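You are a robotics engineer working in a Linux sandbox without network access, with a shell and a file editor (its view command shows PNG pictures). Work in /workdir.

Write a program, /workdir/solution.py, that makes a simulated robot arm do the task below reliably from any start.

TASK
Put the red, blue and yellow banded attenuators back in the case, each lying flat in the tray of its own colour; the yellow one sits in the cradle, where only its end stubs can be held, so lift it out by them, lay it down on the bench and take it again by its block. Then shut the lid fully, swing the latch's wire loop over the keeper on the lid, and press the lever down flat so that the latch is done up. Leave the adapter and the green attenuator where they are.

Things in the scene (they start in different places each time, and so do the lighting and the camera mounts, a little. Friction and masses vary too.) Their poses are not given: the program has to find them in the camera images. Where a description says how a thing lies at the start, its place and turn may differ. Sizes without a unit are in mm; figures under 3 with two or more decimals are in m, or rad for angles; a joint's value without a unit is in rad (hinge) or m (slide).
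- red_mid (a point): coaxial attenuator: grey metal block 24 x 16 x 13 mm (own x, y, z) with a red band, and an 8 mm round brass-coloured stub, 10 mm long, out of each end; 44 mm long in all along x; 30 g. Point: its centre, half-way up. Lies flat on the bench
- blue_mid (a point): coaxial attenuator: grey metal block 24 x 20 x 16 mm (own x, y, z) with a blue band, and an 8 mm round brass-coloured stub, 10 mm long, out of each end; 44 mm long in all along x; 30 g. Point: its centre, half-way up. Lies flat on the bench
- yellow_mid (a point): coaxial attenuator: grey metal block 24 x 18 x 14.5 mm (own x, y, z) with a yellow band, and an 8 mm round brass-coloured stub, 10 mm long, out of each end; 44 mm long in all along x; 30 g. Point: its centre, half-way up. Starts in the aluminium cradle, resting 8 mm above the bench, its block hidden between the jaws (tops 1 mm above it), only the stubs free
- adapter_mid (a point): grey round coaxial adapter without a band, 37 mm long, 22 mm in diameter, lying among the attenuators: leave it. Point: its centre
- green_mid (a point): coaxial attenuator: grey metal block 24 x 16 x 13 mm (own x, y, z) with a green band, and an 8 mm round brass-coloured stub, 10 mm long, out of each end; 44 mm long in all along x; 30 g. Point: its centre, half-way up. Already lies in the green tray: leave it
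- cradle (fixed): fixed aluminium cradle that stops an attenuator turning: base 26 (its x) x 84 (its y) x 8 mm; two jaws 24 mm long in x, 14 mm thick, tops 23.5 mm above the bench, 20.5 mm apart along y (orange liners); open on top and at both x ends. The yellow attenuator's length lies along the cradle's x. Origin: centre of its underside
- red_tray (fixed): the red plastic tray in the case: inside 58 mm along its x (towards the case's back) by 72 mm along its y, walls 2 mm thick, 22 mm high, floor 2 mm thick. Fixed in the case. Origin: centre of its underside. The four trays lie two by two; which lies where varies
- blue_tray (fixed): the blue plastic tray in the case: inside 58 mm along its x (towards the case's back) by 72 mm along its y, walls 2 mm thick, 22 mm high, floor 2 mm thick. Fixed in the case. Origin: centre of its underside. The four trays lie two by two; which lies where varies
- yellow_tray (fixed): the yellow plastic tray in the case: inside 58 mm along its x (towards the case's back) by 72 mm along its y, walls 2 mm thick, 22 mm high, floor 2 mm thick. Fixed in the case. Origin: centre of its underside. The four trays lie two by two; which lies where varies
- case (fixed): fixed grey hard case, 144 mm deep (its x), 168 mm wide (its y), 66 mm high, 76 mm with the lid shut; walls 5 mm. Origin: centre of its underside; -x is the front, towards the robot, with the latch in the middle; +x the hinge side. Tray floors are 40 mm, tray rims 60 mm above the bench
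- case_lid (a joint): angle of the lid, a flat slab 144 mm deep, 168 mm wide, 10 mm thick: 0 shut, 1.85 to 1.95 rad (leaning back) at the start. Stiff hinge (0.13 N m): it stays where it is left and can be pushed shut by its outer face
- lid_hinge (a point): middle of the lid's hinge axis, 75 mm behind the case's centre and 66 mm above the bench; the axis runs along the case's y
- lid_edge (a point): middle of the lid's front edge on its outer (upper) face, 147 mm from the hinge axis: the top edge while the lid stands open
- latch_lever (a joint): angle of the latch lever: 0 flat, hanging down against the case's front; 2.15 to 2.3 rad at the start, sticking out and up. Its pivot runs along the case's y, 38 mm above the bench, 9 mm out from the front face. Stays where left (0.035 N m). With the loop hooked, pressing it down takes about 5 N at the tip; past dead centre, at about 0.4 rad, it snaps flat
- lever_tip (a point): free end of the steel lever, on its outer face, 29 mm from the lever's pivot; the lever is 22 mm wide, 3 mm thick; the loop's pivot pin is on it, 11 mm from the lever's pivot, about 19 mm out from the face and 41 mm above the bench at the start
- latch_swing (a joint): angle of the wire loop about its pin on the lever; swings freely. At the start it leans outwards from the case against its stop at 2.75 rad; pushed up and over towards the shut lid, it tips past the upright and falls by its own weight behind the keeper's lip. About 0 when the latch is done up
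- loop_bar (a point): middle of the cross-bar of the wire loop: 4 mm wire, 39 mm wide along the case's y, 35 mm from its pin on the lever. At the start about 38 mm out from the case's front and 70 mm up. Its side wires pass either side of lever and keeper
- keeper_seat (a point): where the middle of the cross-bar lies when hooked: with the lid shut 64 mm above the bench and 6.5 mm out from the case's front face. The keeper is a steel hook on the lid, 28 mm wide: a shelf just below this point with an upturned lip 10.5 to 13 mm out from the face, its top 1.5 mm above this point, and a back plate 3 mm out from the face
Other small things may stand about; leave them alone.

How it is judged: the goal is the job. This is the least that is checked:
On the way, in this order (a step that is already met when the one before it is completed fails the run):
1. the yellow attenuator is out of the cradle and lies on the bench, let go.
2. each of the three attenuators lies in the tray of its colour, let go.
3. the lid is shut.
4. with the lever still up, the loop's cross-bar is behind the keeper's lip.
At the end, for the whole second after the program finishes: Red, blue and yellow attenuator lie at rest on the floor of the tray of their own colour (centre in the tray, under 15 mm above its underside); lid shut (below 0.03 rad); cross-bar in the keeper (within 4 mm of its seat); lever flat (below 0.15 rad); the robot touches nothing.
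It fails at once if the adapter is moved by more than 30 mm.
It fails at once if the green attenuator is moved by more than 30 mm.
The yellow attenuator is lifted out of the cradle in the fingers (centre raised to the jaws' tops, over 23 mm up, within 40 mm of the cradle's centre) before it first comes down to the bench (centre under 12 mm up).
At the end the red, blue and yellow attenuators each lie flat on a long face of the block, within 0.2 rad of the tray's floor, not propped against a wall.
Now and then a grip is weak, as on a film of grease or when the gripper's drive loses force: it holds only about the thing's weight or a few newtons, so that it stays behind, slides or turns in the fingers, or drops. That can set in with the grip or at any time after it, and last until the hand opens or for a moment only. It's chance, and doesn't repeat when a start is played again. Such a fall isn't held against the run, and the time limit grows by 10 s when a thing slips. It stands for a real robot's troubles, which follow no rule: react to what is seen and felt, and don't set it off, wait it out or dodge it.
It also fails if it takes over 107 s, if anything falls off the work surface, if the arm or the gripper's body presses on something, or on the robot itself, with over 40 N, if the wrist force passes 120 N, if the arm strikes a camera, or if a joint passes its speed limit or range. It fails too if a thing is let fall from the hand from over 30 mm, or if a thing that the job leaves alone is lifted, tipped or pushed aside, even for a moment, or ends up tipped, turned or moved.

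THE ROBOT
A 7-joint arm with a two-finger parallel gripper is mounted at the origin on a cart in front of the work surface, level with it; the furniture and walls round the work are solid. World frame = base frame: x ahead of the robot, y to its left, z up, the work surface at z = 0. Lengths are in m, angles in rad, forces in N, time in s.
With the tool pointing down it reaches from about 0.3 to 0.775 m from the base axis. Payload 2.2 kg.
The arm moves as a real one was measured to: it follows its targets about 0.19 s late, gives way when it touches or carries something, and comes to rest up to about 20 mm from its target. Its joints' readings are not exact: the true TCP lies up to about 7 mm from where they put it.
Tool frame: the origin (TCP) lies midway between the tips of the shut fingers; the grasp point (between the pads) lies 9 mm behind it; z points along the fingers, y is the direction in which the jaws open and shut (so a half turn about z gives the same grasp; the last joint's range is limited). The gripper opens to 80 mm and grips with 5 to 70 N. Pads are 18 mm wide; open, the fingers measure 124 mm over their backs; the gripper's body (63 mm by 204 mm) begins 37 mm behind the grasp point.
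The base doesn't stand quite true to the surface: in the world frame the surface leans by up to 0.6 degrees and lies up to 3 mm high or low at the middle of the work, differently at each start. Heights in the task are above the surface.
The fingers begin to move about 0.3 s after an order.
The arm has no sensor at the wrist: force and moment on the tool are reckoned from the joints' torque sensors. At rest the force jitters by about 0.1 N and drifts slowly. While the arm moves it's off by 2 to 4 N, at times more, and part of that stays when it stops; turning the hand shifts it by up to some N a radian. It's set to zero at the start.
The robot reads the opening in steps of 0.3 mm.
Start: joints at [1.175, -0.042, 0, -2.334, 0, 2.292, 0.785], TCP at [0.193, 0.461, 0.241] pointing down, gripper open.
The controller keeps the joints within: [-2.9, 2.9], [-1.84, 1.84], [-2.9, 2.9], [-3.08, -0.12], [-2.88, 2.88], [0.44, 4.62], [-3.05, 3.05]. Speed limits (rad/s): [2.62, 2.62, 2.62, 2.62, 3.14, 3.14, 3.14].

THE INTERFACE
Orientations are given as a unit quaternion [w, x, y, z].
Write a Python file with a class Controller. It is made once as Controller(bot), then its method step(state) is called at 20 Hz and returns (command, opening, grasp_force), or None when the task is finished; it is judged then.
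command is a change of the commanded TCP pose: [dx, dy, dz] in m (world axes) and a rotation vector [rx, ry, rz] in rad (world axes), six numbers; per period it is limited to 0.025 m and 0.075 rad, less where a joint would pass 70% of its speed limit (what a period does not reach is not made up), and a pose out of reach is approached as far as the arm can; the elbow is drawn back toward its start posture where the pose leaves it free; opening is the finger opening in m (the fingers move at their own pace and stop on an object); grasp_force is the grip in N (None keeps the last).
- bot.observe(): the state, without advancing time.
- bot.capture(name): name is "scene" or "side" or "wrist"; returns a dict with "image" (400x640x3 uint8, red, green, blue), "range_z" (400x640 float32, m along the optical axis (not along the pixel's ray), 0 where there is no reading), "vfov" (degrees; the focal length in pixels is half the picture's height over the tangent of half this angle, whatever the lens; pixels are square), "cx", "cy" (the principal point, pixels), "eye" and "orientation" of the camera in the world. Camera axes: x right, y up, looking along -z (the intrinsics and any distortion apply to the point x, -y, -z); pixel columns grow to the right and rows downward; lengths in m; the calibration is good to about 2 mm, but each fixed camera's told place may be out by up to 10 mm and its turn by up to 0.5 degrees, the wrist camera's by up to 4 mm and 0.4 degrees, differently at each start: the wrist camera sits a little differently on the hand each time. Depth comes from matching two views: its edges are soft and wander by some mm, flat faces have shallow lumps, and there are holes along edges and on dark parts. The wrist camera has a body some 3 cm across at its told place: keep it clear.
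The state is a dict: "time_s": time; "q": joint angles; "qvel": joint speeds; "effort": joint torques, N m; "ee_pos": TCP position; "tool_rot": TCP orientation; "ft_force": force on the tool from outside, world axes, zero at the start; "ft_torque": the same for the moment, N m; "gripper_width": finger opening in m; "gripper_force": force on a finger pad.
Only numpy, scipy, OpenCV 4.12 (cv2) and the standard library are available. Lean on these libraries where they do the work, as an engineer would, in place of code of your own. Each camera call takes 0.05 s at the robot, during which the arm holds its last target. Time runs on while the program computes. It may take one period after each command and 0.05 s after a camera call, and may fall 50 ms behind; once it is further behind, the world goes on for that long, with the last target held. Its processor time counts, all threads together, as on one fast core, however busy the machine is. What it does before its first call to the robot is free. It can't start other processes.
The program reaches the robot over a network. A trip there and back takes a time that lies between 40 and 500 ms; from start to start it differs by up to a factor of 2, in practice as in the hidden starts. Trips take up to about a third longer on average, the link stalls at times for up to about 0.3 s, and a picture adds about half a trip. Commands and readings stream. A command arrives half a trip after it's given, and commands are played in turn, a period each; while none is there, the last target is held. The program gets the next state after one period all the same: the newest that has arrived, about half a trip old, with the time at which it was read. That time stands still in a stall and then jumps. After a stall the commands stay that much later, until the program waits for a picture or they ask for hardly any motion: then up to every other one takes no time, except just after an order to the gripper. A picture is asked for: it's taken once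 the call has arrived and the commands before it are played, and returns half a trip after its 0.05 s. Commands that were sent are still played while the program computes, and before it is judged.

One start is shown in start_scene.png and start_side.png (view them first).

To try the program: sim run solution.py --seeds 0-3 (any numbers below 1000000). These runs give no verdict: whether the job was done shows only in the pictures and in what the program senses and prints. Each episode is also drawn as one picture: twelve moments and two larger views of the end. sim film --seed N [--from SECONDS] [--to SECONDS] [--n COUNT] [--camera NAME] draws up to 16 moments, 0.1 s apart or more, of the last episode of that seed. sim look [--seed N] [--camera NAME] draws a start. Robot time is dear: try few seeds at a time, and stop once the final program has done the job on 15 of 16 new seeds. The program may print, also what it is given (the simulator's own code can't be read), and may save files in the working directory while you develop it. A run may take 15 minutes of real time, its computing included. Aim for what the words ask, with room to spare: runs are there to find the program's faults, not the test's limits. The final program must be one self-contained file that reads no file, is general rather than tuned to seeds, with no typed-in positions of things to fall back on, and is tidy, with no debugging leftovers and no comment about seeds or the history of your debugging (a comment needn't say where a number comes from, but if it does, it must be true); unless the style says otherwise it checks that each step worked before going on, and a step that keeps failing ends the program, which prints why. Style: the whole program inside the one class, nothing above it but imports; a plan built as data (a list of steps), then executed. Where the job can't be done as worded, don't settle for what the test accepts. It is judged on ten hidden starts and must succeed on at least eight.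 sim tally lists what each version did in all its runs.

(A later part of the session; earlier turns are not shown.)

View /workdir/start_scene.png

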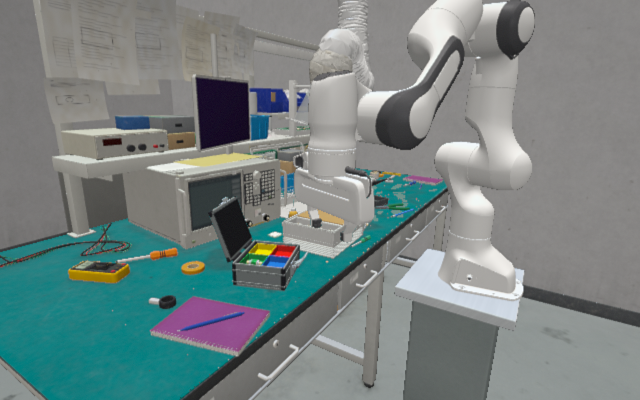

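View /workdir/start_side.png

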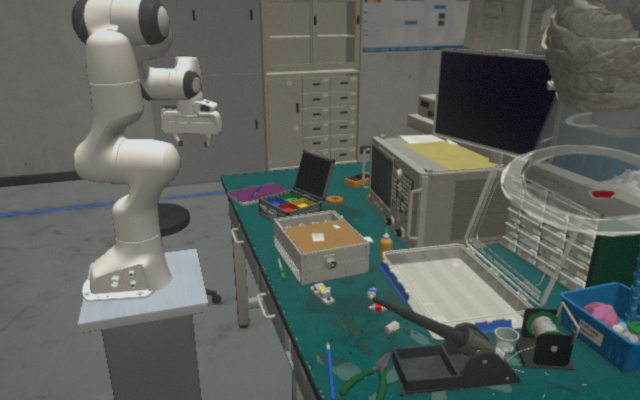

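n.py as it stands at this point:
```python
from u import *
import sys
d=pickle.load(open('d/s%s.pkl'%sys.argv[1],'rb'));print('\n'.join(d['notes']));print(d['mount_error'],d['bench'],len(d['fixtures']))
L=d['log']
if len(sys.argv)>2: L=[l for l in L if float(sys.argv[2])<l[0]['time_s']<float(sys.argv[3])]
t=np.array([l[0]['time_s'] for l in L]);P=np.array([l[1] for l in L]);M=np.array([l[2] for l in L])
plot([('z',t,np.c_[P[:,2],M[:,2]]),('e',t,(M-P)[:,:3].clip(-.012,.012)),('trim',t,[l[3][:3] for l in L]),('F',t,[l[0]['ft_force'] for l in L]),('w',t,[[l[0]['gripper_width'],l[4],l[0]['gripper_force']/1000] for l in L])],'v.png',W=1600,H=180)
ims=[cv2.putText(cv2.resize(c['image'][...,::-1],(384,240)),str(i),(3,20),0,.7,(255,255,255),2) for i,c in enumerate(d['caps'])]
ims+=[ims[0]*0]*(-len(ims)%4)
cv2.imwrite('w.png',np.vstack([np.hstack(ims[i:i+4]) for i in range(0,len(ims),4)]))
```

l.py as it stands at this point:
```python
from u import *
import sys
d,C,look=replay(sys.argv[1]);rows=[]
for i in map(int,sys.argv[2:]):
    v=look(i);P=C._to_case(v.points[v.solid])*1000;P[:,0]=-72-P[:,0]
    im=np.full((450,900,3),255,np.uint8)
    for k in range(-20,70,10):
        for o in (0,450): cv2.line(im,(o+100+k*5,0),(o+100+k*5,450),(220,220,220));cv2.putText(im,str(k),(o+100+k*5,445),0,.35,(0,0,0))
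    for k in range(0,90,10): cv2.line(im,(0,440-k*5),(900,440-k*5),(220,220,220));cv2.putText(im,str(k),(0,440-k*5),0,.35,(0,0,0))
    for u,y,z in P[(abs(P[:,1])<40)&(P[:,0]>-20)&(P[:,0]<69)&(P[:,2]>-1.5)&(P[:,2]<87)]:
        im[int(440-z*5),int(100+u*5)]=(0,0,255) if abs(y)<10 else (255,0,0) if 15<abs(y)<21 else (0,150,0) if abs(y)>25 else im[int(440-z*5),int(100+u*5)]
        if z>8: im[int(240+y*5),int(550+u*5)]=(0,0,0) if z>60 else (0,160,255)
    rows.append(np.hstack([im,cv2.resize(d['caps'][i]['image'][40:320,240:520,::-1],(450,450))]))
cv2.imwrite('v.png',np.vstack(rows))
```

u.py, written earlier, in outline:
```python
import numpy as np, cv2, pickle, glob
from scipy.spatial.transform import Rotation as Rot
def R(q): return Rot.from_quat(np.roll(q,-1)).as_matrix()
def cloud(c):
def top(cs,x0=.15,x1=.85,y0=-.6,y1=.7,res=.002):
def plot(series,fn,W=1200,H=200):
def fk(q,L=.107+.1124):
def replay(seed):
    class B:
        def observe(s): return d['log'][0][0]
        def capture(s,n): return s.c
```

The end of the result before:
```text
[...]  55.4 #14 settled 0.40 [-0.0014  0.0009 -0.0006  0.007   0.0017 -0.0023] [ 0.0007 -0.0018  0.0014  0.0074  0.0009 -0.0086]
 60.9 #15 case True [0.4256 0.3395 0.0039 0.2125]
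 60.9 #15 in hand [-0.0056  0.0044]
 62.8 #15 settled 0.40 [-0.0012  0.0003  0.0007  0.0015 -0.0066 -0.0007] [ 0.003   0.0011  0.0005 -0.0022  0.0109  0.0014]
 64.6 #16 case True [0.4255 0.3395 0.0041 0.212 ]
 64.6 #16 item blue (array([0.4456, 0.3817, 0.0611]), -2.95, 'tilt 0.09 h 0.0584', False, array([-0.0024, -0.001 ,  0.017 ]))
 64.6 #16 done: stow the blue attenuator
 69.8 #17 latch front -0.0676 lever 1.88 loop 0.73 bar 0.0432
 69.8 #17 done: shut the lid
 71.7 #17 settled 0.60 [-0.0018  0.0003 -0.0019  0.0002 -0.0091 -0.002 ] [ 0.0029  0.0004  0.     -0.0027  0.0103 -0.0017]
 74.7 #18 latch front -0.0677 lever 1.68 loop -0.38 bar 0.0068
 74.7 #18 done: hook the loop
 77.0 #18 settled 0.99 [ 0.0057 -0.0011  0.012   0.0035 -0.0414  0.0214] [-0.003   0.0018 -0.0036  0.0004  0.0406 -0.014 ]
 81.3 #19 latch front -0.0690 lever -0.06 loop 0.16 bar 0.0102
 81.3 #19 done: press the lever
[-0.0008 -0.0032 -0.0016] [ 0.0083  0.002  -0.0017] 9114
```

```bash
cd /workdir; python3 n.py 2 64 82 >/dev/null; cp v.png v2.png; python3 l.py 2 17 18 19; cp v.png v1.png; python3 l.py 3 21; python3 -c "
import cv2,numpy as np
cv2.imwrite('v1.png',np.vstack([cv2.imread('v1.png'),cv2.imread('v.png')]))"; python3 n.py 1 >/dev/null
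cat > t.py <<'E'
from u import *
import sys
d,C,look=replay(sys.argv[1])
for l in d['log'][::int(sys.argv[4])]:
    if float(sys.argv[2])<l[0]['time_s']<float(sys.argv[3]): print('%.2f'%l[0]['time_s'],((C._to_case(l[1][:3])+[.068,0,0])*1000).round(1),((C._to_case(l[2][:3])+[.068,0,0])*1000).round(1),(l[2]-l[1])[3:].round(2),l[0]['ft_force'].round(1),l[0]['q'].round(2),'%.4f %.1f'%(l[0]['gripper_width'],l[0]['gripper_force']))
E
python3 t.py 2 70.5 81 3; python3 t.py 1 8.3 10.2 2;python3 t.py 3 9 10.5 2; python3 t.py 1 34 39 8
```

View /workdir/v1.png

View /workdir/w.png

```text
70.54 [-61.    0.   89.3] [-12.8   0.2 125.8] [0. 0. 0.] [-0.3  2.1  1.7] [ 0.73  0.12  0.02 -2.49 -0.01  2.61 -1.81] 0.0005 0.0
70.71 [-62.6  -0.   74.1] [-21.   -0.3 119.1] [-0.  0. -0.] [-1.   2.   1.1] [ 0.73  0.12  0.02 -2.52 -0.    2.64 -1.81] 0.0005 0.0
70.85 [-62.6  -0.   62.8] [-39.2   0.4 106.3] [-0.  0. -0.] [-1.1  2.4 -0. ] [ 0.74  0.12  0.04 -2.57 -0.    2.69 -1.79] 0.0005 0.0
71.01 [-62.6  -0.   57.8] [-59.2   0.6  89.7] [ 0. -0. -0.] [-3.6  0.9 -0.7] [ 0.76  0.13  0.04 -2.62 -0.    2.75 -1.76] 0.0005 0.0
71.13 [-62.6  -0.   57.6] [-63.7   0.4  78.7] [ 0. -0. -0.] [-3.4  3.4  0.4] [ 0.77  0.16  0.04 -2.63 -0.01  2.78 -1.76] 0.0005 0.0
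71.30 [-62.6  -0.   57.6] [-65.5  -0.2  64.9] [ 0.   -0.01 -0.  ] [-2.2  2.   0.3] [ 0.77  0.2   0.04 -2.63 -0.01  2.82 -1.76] 0.0005 0.0
71.46 [-62.6  -0.   57.6] [-66.   -0.2  56.8] [ 0.   -0.01 -0.  ] [-2.3  2.5 -0.4] [ 0.77  0.22  0.04 -2.62 -0.01  2.83 -1.76] 0.0005 0.0
71.60 [-62.6  -0.   57.6] [-65.1   0.4  55.3] [ 0.   -0.01 -0.  ] [-2.4  2.7  0.5] [ 0.77  0.23  0.04 -2.62 -0.01  2.84 -1.75] 0.0005 0.0
71.76 [-61.7   0.   57.6] [-63.8   0.7  55.9] [-0.   -0.01 -0.  ] [-1.4  2.2  0.6] [ 0.77  0.23  0.04 -2.61 -0.01  2.84 -1.75] 0.0005 0.0
71.90 [-58.3   0.   57.7] [-62.9   0.4  56.2] [ 0.   -0.01 -0.  ] [-2.3  1.6  1. ] [ 0.77  0.23  0.04 -2.61 -0.01  2.84 -1.75] 0.0005 0.0
72.04 [-53.   0.  59.] [-62.4   0.1  56.3] [ 0.   -0.01 -0.  ] [-1.9  2.5  0.8] [ 0.77  0.23  0.03 -2.61 -0.01  2.84 -1.75] 0.0005 0.0
72.20 [-47.8   0.   61.5] [-61.1   0.5  56.9] [ 0. -0. -0.] [-2.3  2.2  2.3] [ 0.77  0.23  0.03 -2.61 -0.02  2.84 -1.75] 0.0005 0.0
72.36 [-42.4   0.   64. ] [-57.8   1.6  58.6] [ 0.  0. -0.] [-1.1  3.1 -0. ] [ 0.77  0.23  0.03 -2.6  -0.02  2.83 -1.75] 0.0005 0.0
72.51 [-36.7   0.   65.6] [-54.4   2.3  60.2] [ 0. -0.  0.] [-4.5  1.4  1. ] [ 0.77  0.23  0.03 -2.59 -0.02  2.82 -1.75] 0.0005 1.3
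72.65 [-30.8   0.   66.2] [-51.2   2.2  61.8] [-0. -0.  0.] [-4.1  1.2  3.7] [ 0.77  0.23  0.02 -2.58 -0.02  2.81 -1.75] 0.0005 1.6
72.79 [-25.3   0.   65.9] [-44.8   2.3  64.9] [-0.  0.  0.] [-3.4  2.3  1. ] [ 0.77  0.23  0.02 -2.57 -0.02  2.8  -1.76] 0.0005 0.2
72.92 [-22.3   0.   65.5] [-38.5   1.9  67.4] [-0.  0.  0.] [-1.8  1.8 -0.2] [ 0.76  0.23  0.02 -2.55 -0.02  2.79 -1.77] 0.0005 0.0
73.10 [-21.7   0.   65.4] [-30.7   1.3  68.6] [-0.    0.01  0.  ] [-1.9  1.8 -0.6] [ 0.75  0.24  0.02 -2.53 -0.02  2.78 -1.78] 0.0005 0.0
73.24 [-21.7   0.   65.4] [-25.6   1.1  68.3] [-0.    0.01  0.  ] [-2.3  2.5 -0.2] [ 0.75  0.25  0.01 -2.52 -0.02  2.77 -1.78] 0.0005 0.0
73.39 [-22.3   0.   65.6] [-21.8   1.1  67.2] [-0.    0.01  0.  ] [-2.3  2.4  0.1] [ 0.75  0.26  0.01 -2.51 -0.02  2.77 -1.79] 0.0005 0.0
73.53 [-27.1   0.   67.2] [-20.4   1.3  66.2] [-0.  0.  0.] [-3.2  1.7 -0.1] [ 0.75  0.26  0.01 -2.5  -0.02  2.77 -1.79] 0.0005 0.0
73.70 [-32.3   0.   69. ] [-20.2   1.5  65.3] [-0.  0.  0.] [-2.9  3.2 -0.3] [ 0.75  0.27  0.01 -2.5  -0.02  2.77 -1.79] 0.0005 0.0
73.84 [-33.7   0.   72.4] [-20.3   1.4  65.2] [-0.  0.  0.] [-2.7  2.9  0.5] [ 0.75  0.27  0.01 -2.5  -0.02  2.77 -1.79] 0.0005 0.0
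73.97 [-25.5   0.   93.7] [-22.1   0.4  64.9] [-0. -0.  0.] [-2.2  3.3  0.4] [ 0.75  0.26  0.01 -2.51 -0.01  2.77 -1.79] 0.0005 0.0
74.16 [-15.2   0.  117.5] [-27.3  -1.1  65.7] [-0. -0.  0.] [-1.2  2.3 -0.3] [ 0.75  0.25  0.01 -2.52 -0.01  2.78 -1.79] 0.0005 0.0
74.28 [ -9.6  -0.  125. ] [-29.   -1.2  68.4] [-0. -0.  0.] [-2.1  2.3 -0.2] [ 0.75  0.24  0.01 -2.53 -0.01  2.77 -1.79] 0.0005 0.0
74.45 [ -9.6  -0.  125. ] [-24.5   0.7  83.5] [ 0.   -0.01  0.  ] [-2.4  2.4 -0.6] [ 0.75  0.21  0.01 -2.51 -0.01  2.72 -1.8 ] 0.0005 0.0
74.59 [ -9.6  -0.  125. ] [-14.5   2.3 106.5] [ 0.   -0.01  0.  ] [-2.3  2.9 -0.9] [ 0.74  0.17  0.01 -2.49 -0.    2.65 -1.81] 0.0005 0.0
75.09 [-16.2  -0.  121.9] [ -6.8   1.1 126.9] [ 0.   -0.05 -0.01] [-1.6  1.4  0.4] [ 0.74  0.12  0.01 -2.48 -0.    2.61 -1.83] 0.0005 0.0
75.24 [-31.9  -0.  112.9] [ -7.1   0.9 126.6] [ 0.   -0.2  -0.01] [-1.6  2.3  0.4] [ 0.74  0.12  0.01 -2.48 -0.    2.61 -1.83] 0.0005 0.0
75.40 [-44.8   0.   94.9] [ -6.9   0.5 124.9] [ 0.   -0.31 -0.  ] [-0.8  2.1 -0.2] [ 0.74  0.12  0.01 -2.49 -0.02  2.64 -1.81] 0.0005 0.0
75.55 [-45.6  -0.   75.6] [ -9.6  -0.4 118.8] [ 0.   -0.26  0.  ] [-2.   2.7  0.3] [ 0.75  0.12 -0.   -2.55 -0.16  2.75 -1.68] 0.0005 0.0
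75.70 [-41.   -0.   62.4] [-21.5  -0.4 110.7] [ 0.   -0.17  0.01] [-2.5  2.4 -1. ] [ 0.78  0.11 -0.04 -2.61 -0.39  2.87 -1.46] 0.0005 0.0
75.84 [-38.5  -0.   56. ] [-30.5  -1.4 105. ] [ 0.   -0.1   0.01] [-2.5  1.9  0.5] [ 0.82  0.12 -0.11 -2.64 -0.69  2.94 -1.19] 0.0005 0.0
75.99 [-38.2  -0.   55.1] [-36.9  -4.   94.5] [-0.01 -0.07  0.  ] [-3.5  1.6  0.6] [ 0.87  0.14 -0.18 -2.65 -0.9   3.   -0.99] 0.0005 0.0
76.12 [-38.2  -0.   55.1] [-38.4  -6.8  82.8] [-0.01 -0.07 -0.  ] [-2.   2.7  1.6] [ 0.88  0.18 -0.22 -2.64 -0.96  3.03 -0.94] 0.0005 0.0
76.29 [-38.2  -0.   55.1] [-34.6  -7.2  71.1] [-0.01 -0.08  0.  ] [-2.7  2.2 -0.6] [ 0.9   0.23 -0.24 -2.61 -0.98  3.05 -0.92] 0.0005 0.0
76.42 [-38.2  -0.   55.1] [-32.2  -6.5  67.3] [-0.   -0.07  0.01] [-2.7  3.2 -0.3] [ 0.93  0.25 -0.27 -2.6  -1.02  3.05 -0.88] 0.0005 0.0
76.58 [-38.2  -0.   55.1] [-32.   -3.7  67.3] [ 0.   -0.06  0.02] [-2.8  1.6 -0.3] [ 0.97  0.25 -0.3  -2.59 -1.06  3.05 -0.83] 0.0005 0.0
76.73 [-38.2  -0.   55.1] [-32.5  -2.1  68.1] [ 0.   -0.05  0.02] [-2.7  3.3 -0.6] [ 0.99  0.25 -0.32 -2.59 -1.08  3.05 -0.81] 0.0005 0.0
76.89 [-38.2  -0.   55.1] [-32.7  -2.1  67.7] [ 0.   -0.05  0.02] [-2.6  2.2 -0.3] [ 1.01  0.25 -0.34 -2.58 -1.11  3.05 -0.78] 0.0005 0.0
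77.03 [-37.8  -0.   54.3] [-32.9  -2.4  66.7] [ 0.   -0.04  0.02] [-2.2  2.6 -0.2] [ 1.02  0.26 -0.35 -2.58 -1.14  3.05 -0.74] 0.0005 0.0
77.18 [-37.   -0.   51.1] [-33.3  -2.1  65.9] [ 0.   -0.04  0.02] [-1.7  1.9 -0.1] [ 1.04  0.26 -0.37 -2.57 -1.18  3.06 -0.7 ] 0.0005 0.0
77.35 [-36.7   0.   45.7] [-33.9  -1.7  65. ] [ 0.   -0.05  0.02] [-2.2  1.5  0.7] [ 1.06  0.27 -0.39 -2.57 -1.22  3.07 -0.66] 0.0005 0.0
77.49 [-37.3   0.   39.8] [-33.9  -1.6  64. ] [ 0.   -0.09  0.02] [-2.   2.3  0.8] [ 1.06  0.28 -0.4  -2.56 -1.24  3.07 -0.64] 0.0005 0.0
77.64 [-37.    0.   33.9] [-33.5  -1.9  62.2] [ 0.   -0.13  0.02] [-1.1  2.   0.8] [ 1.08  0.29 -0.41 -2.55 -1.29  3.08 -0.59] 0.0005 0.0
77.75 [-35.6   0.   28.1] [-33.9  -2.7  59.7] [ 0.   -0.16  0.01] [-1.3  2.8  0.6] [ 1.1   0.3  -0.45 -2.54 -1.4   3.09 -0.48] 0.0005 0.0
77.93 [-33.4   0.   22.6] [-37.3  -2.5  52.5] [ 0.   -0.16  0.  ] [-2.2  1.9 -0.3] [ 1.13  0.34 -0.46 -2.49 -1.7   3.09 -0.16] 0.0005 0.0
78.08 [-30.    0.   17.8] [-39.8  -1.5  44.7] [ 0.   -0.15 -0.  ] [-4.8  0.9  0.7] [ 1.1   0.36 -0.41 -2.46 -1.9   3.06  0.06] 0.0005 1.2
78.16 [-25.4   0.   14.2] [-40.5  -1.5  40.7] [ 0.   -0.14 -0.  ] [-4.5 -1.3  1.6] [ 1.07  0.36 -0.36 -2.45 -1.97  3.03  0.14] 0.0005 1.3
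78.38 [-20.3  -0.   12.3] [-40.   -1.4  32. ] [ 0.01 -0.09 -0.  ] [-4.1  0.5  0.4] [ 0.97  0.37 -0.23 -2.45 -2.11  2.93  0.28] 0.0005 1.0
78.52 [-17.3  -0.   11.6] [-37.3  -0.6  28.2] [ 0.   -0.06 -0.  ] [-5.6  1.   0.5] [ 0.93  0.38 -0.18 -2.44 -2.15  2.9   0.32] 0.0005 1.0
78.70 [-16.6  -0.   11.5] [-32.    0.7  24.5] [ 0.   -0.05 -0.01] [-5.3  0.   0.8] [ 0.88  0.39 -0.13 -2.43 -2.17  2.87  0.33] 0.0005 1.7
78.84 [-16.6  -0.   11.5] [-30.1   0.7  21.7] [-0.01 -0.06 -0.02] [-6.8  0.8  1.2] [ 0.84  0.4  -0.1  -2.42 -2.17  2.87  0.33] 0.0005 2.1
78.97 [-17.5  -0.   12.1] [-27.7   0.6  19.6] [ 0.   -0.06 -0.01] [-7.1  0.7 -1.2] [ 0.81  0.41 -0.08 -2.41 -2.17  2.87  0.31] 0.0005 2.2
79.14 [-25.5   0.   17.4] [-24.5   0.6  17.5] [ 0.01 -0.07 -0.01] [-5.7  1.4 -2.3] [ 0.78  0.42 -0.05 -2.4  -2.17  2.87  0.29] 0.0005 1.3
79.26 [-41.5   0.   28. ] [-22.3   0.7  16.8] [ 0.02 -0.07 -0.01] [-4.2  1.8 -3. ] [ 0.75  0.43 -0.03 -2.39 -2.17  2.87  0.28] 0.0005 1.5
79.45 [-54.6   0.   36.7] [-22.4   0.9  16.5] [ 0.01 -0.08 -0.02] [-4.5  1.2 -1.1] [ 0.72  0.43 -0.   -2.39 -2.16  2.87  0.26] 0.0005 1.6
79.58 [-59.7   0.   40. ] [-23.    1.7  17.6] [ 0.01 -0.06 -0.01] [-1.9  1.5  0.4] [ 0.71  0.42  0.02 -2.41 -2.15  2.84  0.25] 0.0005 0.0
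79.72 [-59.4   0.   57.1] [-29.2   6.4  23.2] [ 0.   -0.05 -0.01] [-2.1  2.3 -0.8] [ 0.71  0.4   0.04 -2.43 -2.13  2.82  0.25] 0.0005 0.0
79.88 [-53.5   0.   84.5] [-43.8   9.3  35. ] [ 0.    0.02 -0.01] [-3.4  1.8  0.1] [ 0.71  0.34  0.06 -2.48 -2.1   2.81  0.24] 0.0005 0.0
80.01 [-40.2   0.  107.2] [-52.4   8.3  43.4] [ 0.    0.19 -0.02] [-2.7  2.8 -0.6] [ 0.71  0.3   0.07 -2.51 -2.08  2.81  0.23] 0.0005 0.0
80.19 [-23.3  -0.  117. ] [-55.8   6.2  55.3] [ 0.    0.39 -0.  ] [-3.3  2.9 -1.7] [ 0.7   0.26  0.07 -2.54 -2.01  2.81  0.16] 0.0005 0.0
80.33 [-12.7  -0.  123.2] [-53.5   7.2  73.2] [-0.    0.47  0.01] [-2.   1.9 -0.9] [ 0.69  0.21  0.06 -2.56 -1.82  2.86 -0.05] 0.0005 0.0
80.49 [ -9.7   0.  125. ] [-44.9   6.   96. ] [-0.    0.44  0.01] [-2.3  2.6  0.7] [ 0.67  0.14  0.04 -2.59 -1.51  2.92 -0.39] 0.0005 0.0
80.63 [ -9.7   0.  125. ] [-37.2   3.1 107. ] [-0.    0.38  0.02] [-2.3  2.  -0. ] [ 0.65  0.11  0.05 -2.62 -1.2   2.93 -0.7 ] 0.0005 0.0
80.78 [ -9.7   0.  125. ] [-31.5   5.3 110.9] [-0.01  0.31  0.01] [-2.7  2.1  0.4] [ 0.64  0.11  0.07 -2.63 -0.89  2.93 -0.99] 0.0005 0.0
80.92 [ -9.7   0.  125. ] [-27.8   5.8 112.1] [-0.    0.25 -0.  ] [-2.1  2.1 -0.2] [ 0.61  0.11  0.11 -2.63 -0.64  2.91 -1.23] 0.0005 0.0
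8.35 [-318.9 -509.7   11.2] [-319.9 -508.8   10.4] [-0. -0.  0.] [0.5 0.7 0.1] [-0.61  0.53 -0.03 -2.26  0.05  2.78 -1.31] 0.0621 0.0
8.44 [-318.9 -509.7   11.2] [-319.5 -509.7   11. ] [-0. -0.  0.] [ 0.7  1.8 -0.8] [-0.61  0.53 -0.03 -2.25  0.05  2.78 -1.31] 0.0621 0.0
8.53 [-318.9 -509.7   11.2] [-319.3 -510.2   11.3] [-0. -0.  0.] [0.4 1.8 0.2] [-0.61  0.53 -0.03 -2.25  0.05  2.78 -1.31] 0.0621 0.0
8.63 [-318.9 -509.7   11.2] [-319.2 -510.6   11.5] [-0. -0.  0.] [0.3 2.  0.6] [-0.61  0.53 -0.03 -2.25  0.05  2.78 -1.31] 0.0621 0.0
8.75 [-318.9 -509.7   11.2] [-319.1 -510.7   11.6] [-0. -0.  0.] [0.4 1.8 0.3] [-0.61  0.53 -0.03 -2.25  0.05  2.78 -1.31] 0.0621 0.0
8.85 [-318.9 -509.7   11.2] [-319.1 -510.7   11.6] [-0. -0.  0.] [0.3 1.8 0.3] [-0.61  0.53 -0.03 -2.25  0.05  2.78 -1.31] 0.0603 0.0
8.91 [-318.9 -509.7   11.2] [-319.1 -510.7   11.6] [-0. -0.  0.] [0.2 1.7 0.3] [-0.61  0.53 -0.03 -2.25  0.05  2.78 -1.31] 0.0559 0.0
9.05 [-318.9 -509.7   11.2] [-319.1 -510.7   11.5] [-0. -0.  0.] [0.4 1.8 0.2] [-0.61  0.53 -0.03 -2.25  0.05  2.78 -1.31] 0.0433 30.0
9.14 [-318.9 -509.7   12.2] [-319.1 -510.7   11.6] [-0. -0.  0.] [0.5 1.4 0.4] [-0.61  0.53 -0.03 -2.25  0.05  2.78 -1.31] 0.0431 30.0
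9.24 [-318.9 -509.7   17.6] [-319.1 -510.7   11.6] [-0. -0.  0.] [0.6 1.6 0.4] [-0.61  0.53 -0.03 -2.25  0.05  2.78 -1.31] 0.0433 22.5
9.32 [-318.9 -509.7   24.7] [-319.1 -510.7   11.6] [-0. -0.  0.] [0.4 2.  0.5] [-0.61  0.53 -0.03 -2.25  0.05  2.78 -1.31] 0.0438 1.5
9.44 [-318.9 -509.7   31.9] [-319.1 -510.7   11.5] [-0. -0.  0.] [0.4 1.6 0.4] [-0.61  0.53 -0.03 -2.25  0.05  2.78 -1.31] 0.0438 1.0
9.53 [-318.9 -509.7   35.8] [-319.  -510.8   11.9] [ 0. -0.  0.] [0.3 2.3 0. ] [-0.61  0.53 -0.03 -2.25  0.05  2.78 -1.31] 0.0438 1.0
9.65 [-318.9 -509.7   39.2] [-318.4 -512.2   15.4] [ 0.  0. -0.] [1.8 1.6 0.2] [-0.61  0.52 -0.03 -2.25  0.04  2.77 -1.31] 0.0438 1.0
9.71 [-318.9 -509.7   54.2] [-318.  -512.8   18.5] [ 0.  0. -0.] [ 0.9  2.7 -0.4] [-0.61  0.51 -0.03 -2.25  0.04  2.77 -1.31] 0.0428 0.2
9.84 [-318.9 -509.7   69.2] [-316.9 -514.7   27.9] [ 0.  0. -0.] [ 1.3  1.6 -0.6] [-0.61  0.49 -0.03 -2.25  0.04  2.75 -1.3 ] 0.0162 0.0
9.95 [-318.9 -509.7   77.9] [-316.3 -515.5   34.7] [ 0.    0.   -0.01] [ 1.7  0.7 -1.1] [-0.61  0.48 -0.03 -2.25  0.04  2.74 -1.3 ] 0.0021 0.0
10.04 [-318.9 -509.7   86.6] [-316.2 -515.4   40.1] [ 0.  0. -0.] [ 1.7  1.1 -0.2] [-0.61  0.46 -0.03 -2.26  0.03  2.72 -1.3 ] 0.0005 0.0
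10.14 [-318.9 -509.7   95.4] [-315.9 -515.3   50.1] [ 0.  0. -0.] [ 2.3  1.3 -0.2] [-0.61  0.44 -0.03 -2.26  0.03  2.7  -1.3 ] 0.0005 0.0
9.10 [-240.4 -541.3    8. ] [-240.2 -543.1    7.9] [0.01 0.   0.  ] [-0.5  0.4 -1.6] [-0.66  0.46 -0.05 -2.42  0.07  2.88 -1.46] 0.0621 0.0
9.20 [-240.4 -541.3    8. ] [-240.2 -543.1    7.9] [0.01 0.   0.  ] [-0.7  0.2 -1.7] [-0.66  0.46 -0.05 -2.42  0.07  2.88 -1.46] 0.0621 0.0
9.28 [-240.4 -541.3    8. ] [-240.2 -543.1    7.9] [0.01 0.   0.  ] [-0.7  0.2 -1.5] [-0.66  0.46 -0.05 -2.42  0.07  2.88 -1.46] 0.0603 0.0
9.39 [-240.4 -541.3    8. ] [-240.2 -543.1    7.9] [0.01 0.   0.  ] [-0.8  0.3 -1.6] [-0.66  0.46 -0.05 -2.42  0.07  2.88 -1.46] 0.0512 0.0
9.50 [-240.4 -541.3    8. ] [-240.2 -543.1    7.9] [0.01 0.   0.  ] [-0.6  0.2 -1.5] [-0.66  0.46 -0.05 -2.42  0.07  2.88 -1.46] 0.0431 30.0
9.56 [-240.4 -541.3    9.1] [-240.2 -543.1    7.9] [0.01 0.   0.  ] [-0.6  0.2 -1.4] [-0.66  0.46 -0.05 -2.42  0.07  2.88 -1.46] 0.0431 30.0
9.70 [-240.4 -541.3   14.4] [-240.2 -543.1    7.9] [0.01 0.   0.  ] [-0.9  0.2 -1.3] [-0.66  0.46 -0.05 -2.42  0.07  2.88 -1.46] 0.0438 7.1
9.78 [-240.4 -541.3   21.6] [-240.2 -543.1    7.9] [0.01 0.   0.  ] [-0.6  0.2 -1.4] [-0.66  0.46 -0.05 -2.42  0.07  2.88 -1.46] 0.0441 1.2
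9.90 [-240.4 -541.3   28.7] [-240.1 -543.     7.9] [0.01 0.   0.  ] [-0.8  0.1 -1.1] [-0.66  0.46 -0.05 -2.42  0.07  2.88 -1.46] 0.0441 1.1
10.00 [-240.4 -541.3   32.6] [-239.8 -543.2    8.3] [0.01 0.   0.  ] [-0.4  0.4 -1.3] [-0.66  0.46 -0.05 -2.42  0.07  2.88 -1.46] 0.0438 1.1
10.10 [-239.8 -541.5   35.2] [-239.3 -544.    10.7] [0.01 0.   0.  ] [-0.   0.2 -2.4] [-0.66  0.46 -0.05 -2.42  0.07  2.88 -1.46] 0.0438 1.1
10.20 [-231.4 -545.1   39.7] [-238.3 -545.1   15.8] [ 0.04  0.   -0.  ] [-1.  -0.9 -2.5] [-0.66  0.44 -0.05 -2.42  0.07  2.87 -1.46] 0.0407 0.0
10.30 [-223.7 -548.3   45. ] [-237.1 -546.3   22.9] [ 0.06  0.   -0.  ] [-1.3 -0.2 -1.5] [-0.66  0.43 -0.05 -2.42  0.06  2.85 -1.45] 0.0206 0.0
10.40 [-223.7 -548.3   59.1] [-236.4 -546.8   29.6] [ 0.06  0.   -0.  ] [-0.8  0.7 -1.9] [-0.66  0.41 -0.05 -2.43  0.06  2.84 -1.45] 0.0037 0.0
10.49 [-223.7 -548.3   75.3] [-236.  -546.8   34.1] [ 0.06  0.   -0.  ] [-1.2 -0.5 -0.3] [-0.66  0.4  -0.05 -2.43  0.06  2.82 -1.44] 0.0005 0.0
34.43 [-315.3 -664.7  128.6] [-315.2 -662.6  126.3] [ 0.22 -0.01 -0.01] [-9.6  2.6 -1.5] [-0.52  0.54 -0.1  -1.98  1.26  3.05 -0.52] 0.0441 0.0
34.83 [-314.3 -664.3  128.6] [-320.  -666.8  129.2] [ 0.54 -0.05  0.01] [-8.5  4.7 -2.6] [-0.36  0.57 -0.27 -2.    1.08  3.09 -0.08] 0.0441 0.0
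35.23 [-313.3 -663.9  128.6] [-316.1 -656.1  121.5] [ 0.64 -0.01  0.02] [-9.2  6.8 -2.4] [ 0.16  0.77 -0.83 -2.01  0.88  2.88  0.77] 0.0441 0.0
35.62 [-312.3 -663.5  128.6] [-309.1 -655.6  124.1] [ 0.67 -0.03  0.  ] [-6.3 10.2 -1.3] [ 0.32  0.98 -1.06 -1.88  0.68  2.53  1.56] 0.0441 0.0
36.04 [-311.9 -663.4  126.6] [-310.3 -654.6  125.6] [ 0.34 -0.03 -0.  ] [-3.7 10.6 -0.7] [ 0.24  1.05 -1.08 -1.66  0.54  2.16  2.2 ] 0.0441 0.0
36.43 [-311.9 -663.4   50.1] [-316.8 -662.6  119.3] [ 0.09 -0.03  0.01] [-2.4  9.8 -0.9] [ 0.12  1.03 -0.99 -1.54  0.46  2.06  2.47] 0.0441 0.0
36.83 [-311.9 -663.4    9. ] [-311.  -656.9   47.6] [ 0.09 -0.02  0.01] [-2.4 10.1 -0.7] [ 0.01  1.05 -0.8  -1.54  0.36  2.18  2.58] 0.0441 0.0
37.23 [-311.9 -663.4    6.7] [-312.7 -658.9    5. ] [ 0.08 -0.02  0.  ] [-3.2 11.5 -0.5] [-0.09  1.08 -0.68 -1.49  0.28  2.23  2.65] 0.0438 0.6
37.63 [-311.9 -663.4    6.7] [-311.6 -662.9    4.3] [ 0.06 -0.01  0.  ] [-3.3 14.5  2.4] [-0.16  1.06 -0.6  -1.47  0.2   2.23  2.71] 0.0438 2.1
38.03 [-311.9 -663.4    6.7] [-311.3 -665.2    4.3] [0.04 0.   0.  ] [-2.2 13.  -0.2] [-0.22  1.03 -0.54 -1.46  0.13  2.23  2.75] 0.0441 0.7
38.44 [-311.9 -663.4    6.7] [-311.2 -666.     4.2] [0.03 0.01 0.01] [-0.7 10.6 -1. ] [-0.25  1.02 -0.49 -1.45  0.08  2.23  2.79] 0.0441 0.5
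38.83 [-311.9 -663.4    6.7] [-312.6 -666.3    4.3] [0.03 0.   0.01] [-0.8 11.5 -0.8] [-0.27  1.01 -0.47 -1.45  0.05  2.23  2.81] 0.0230 29.9
```

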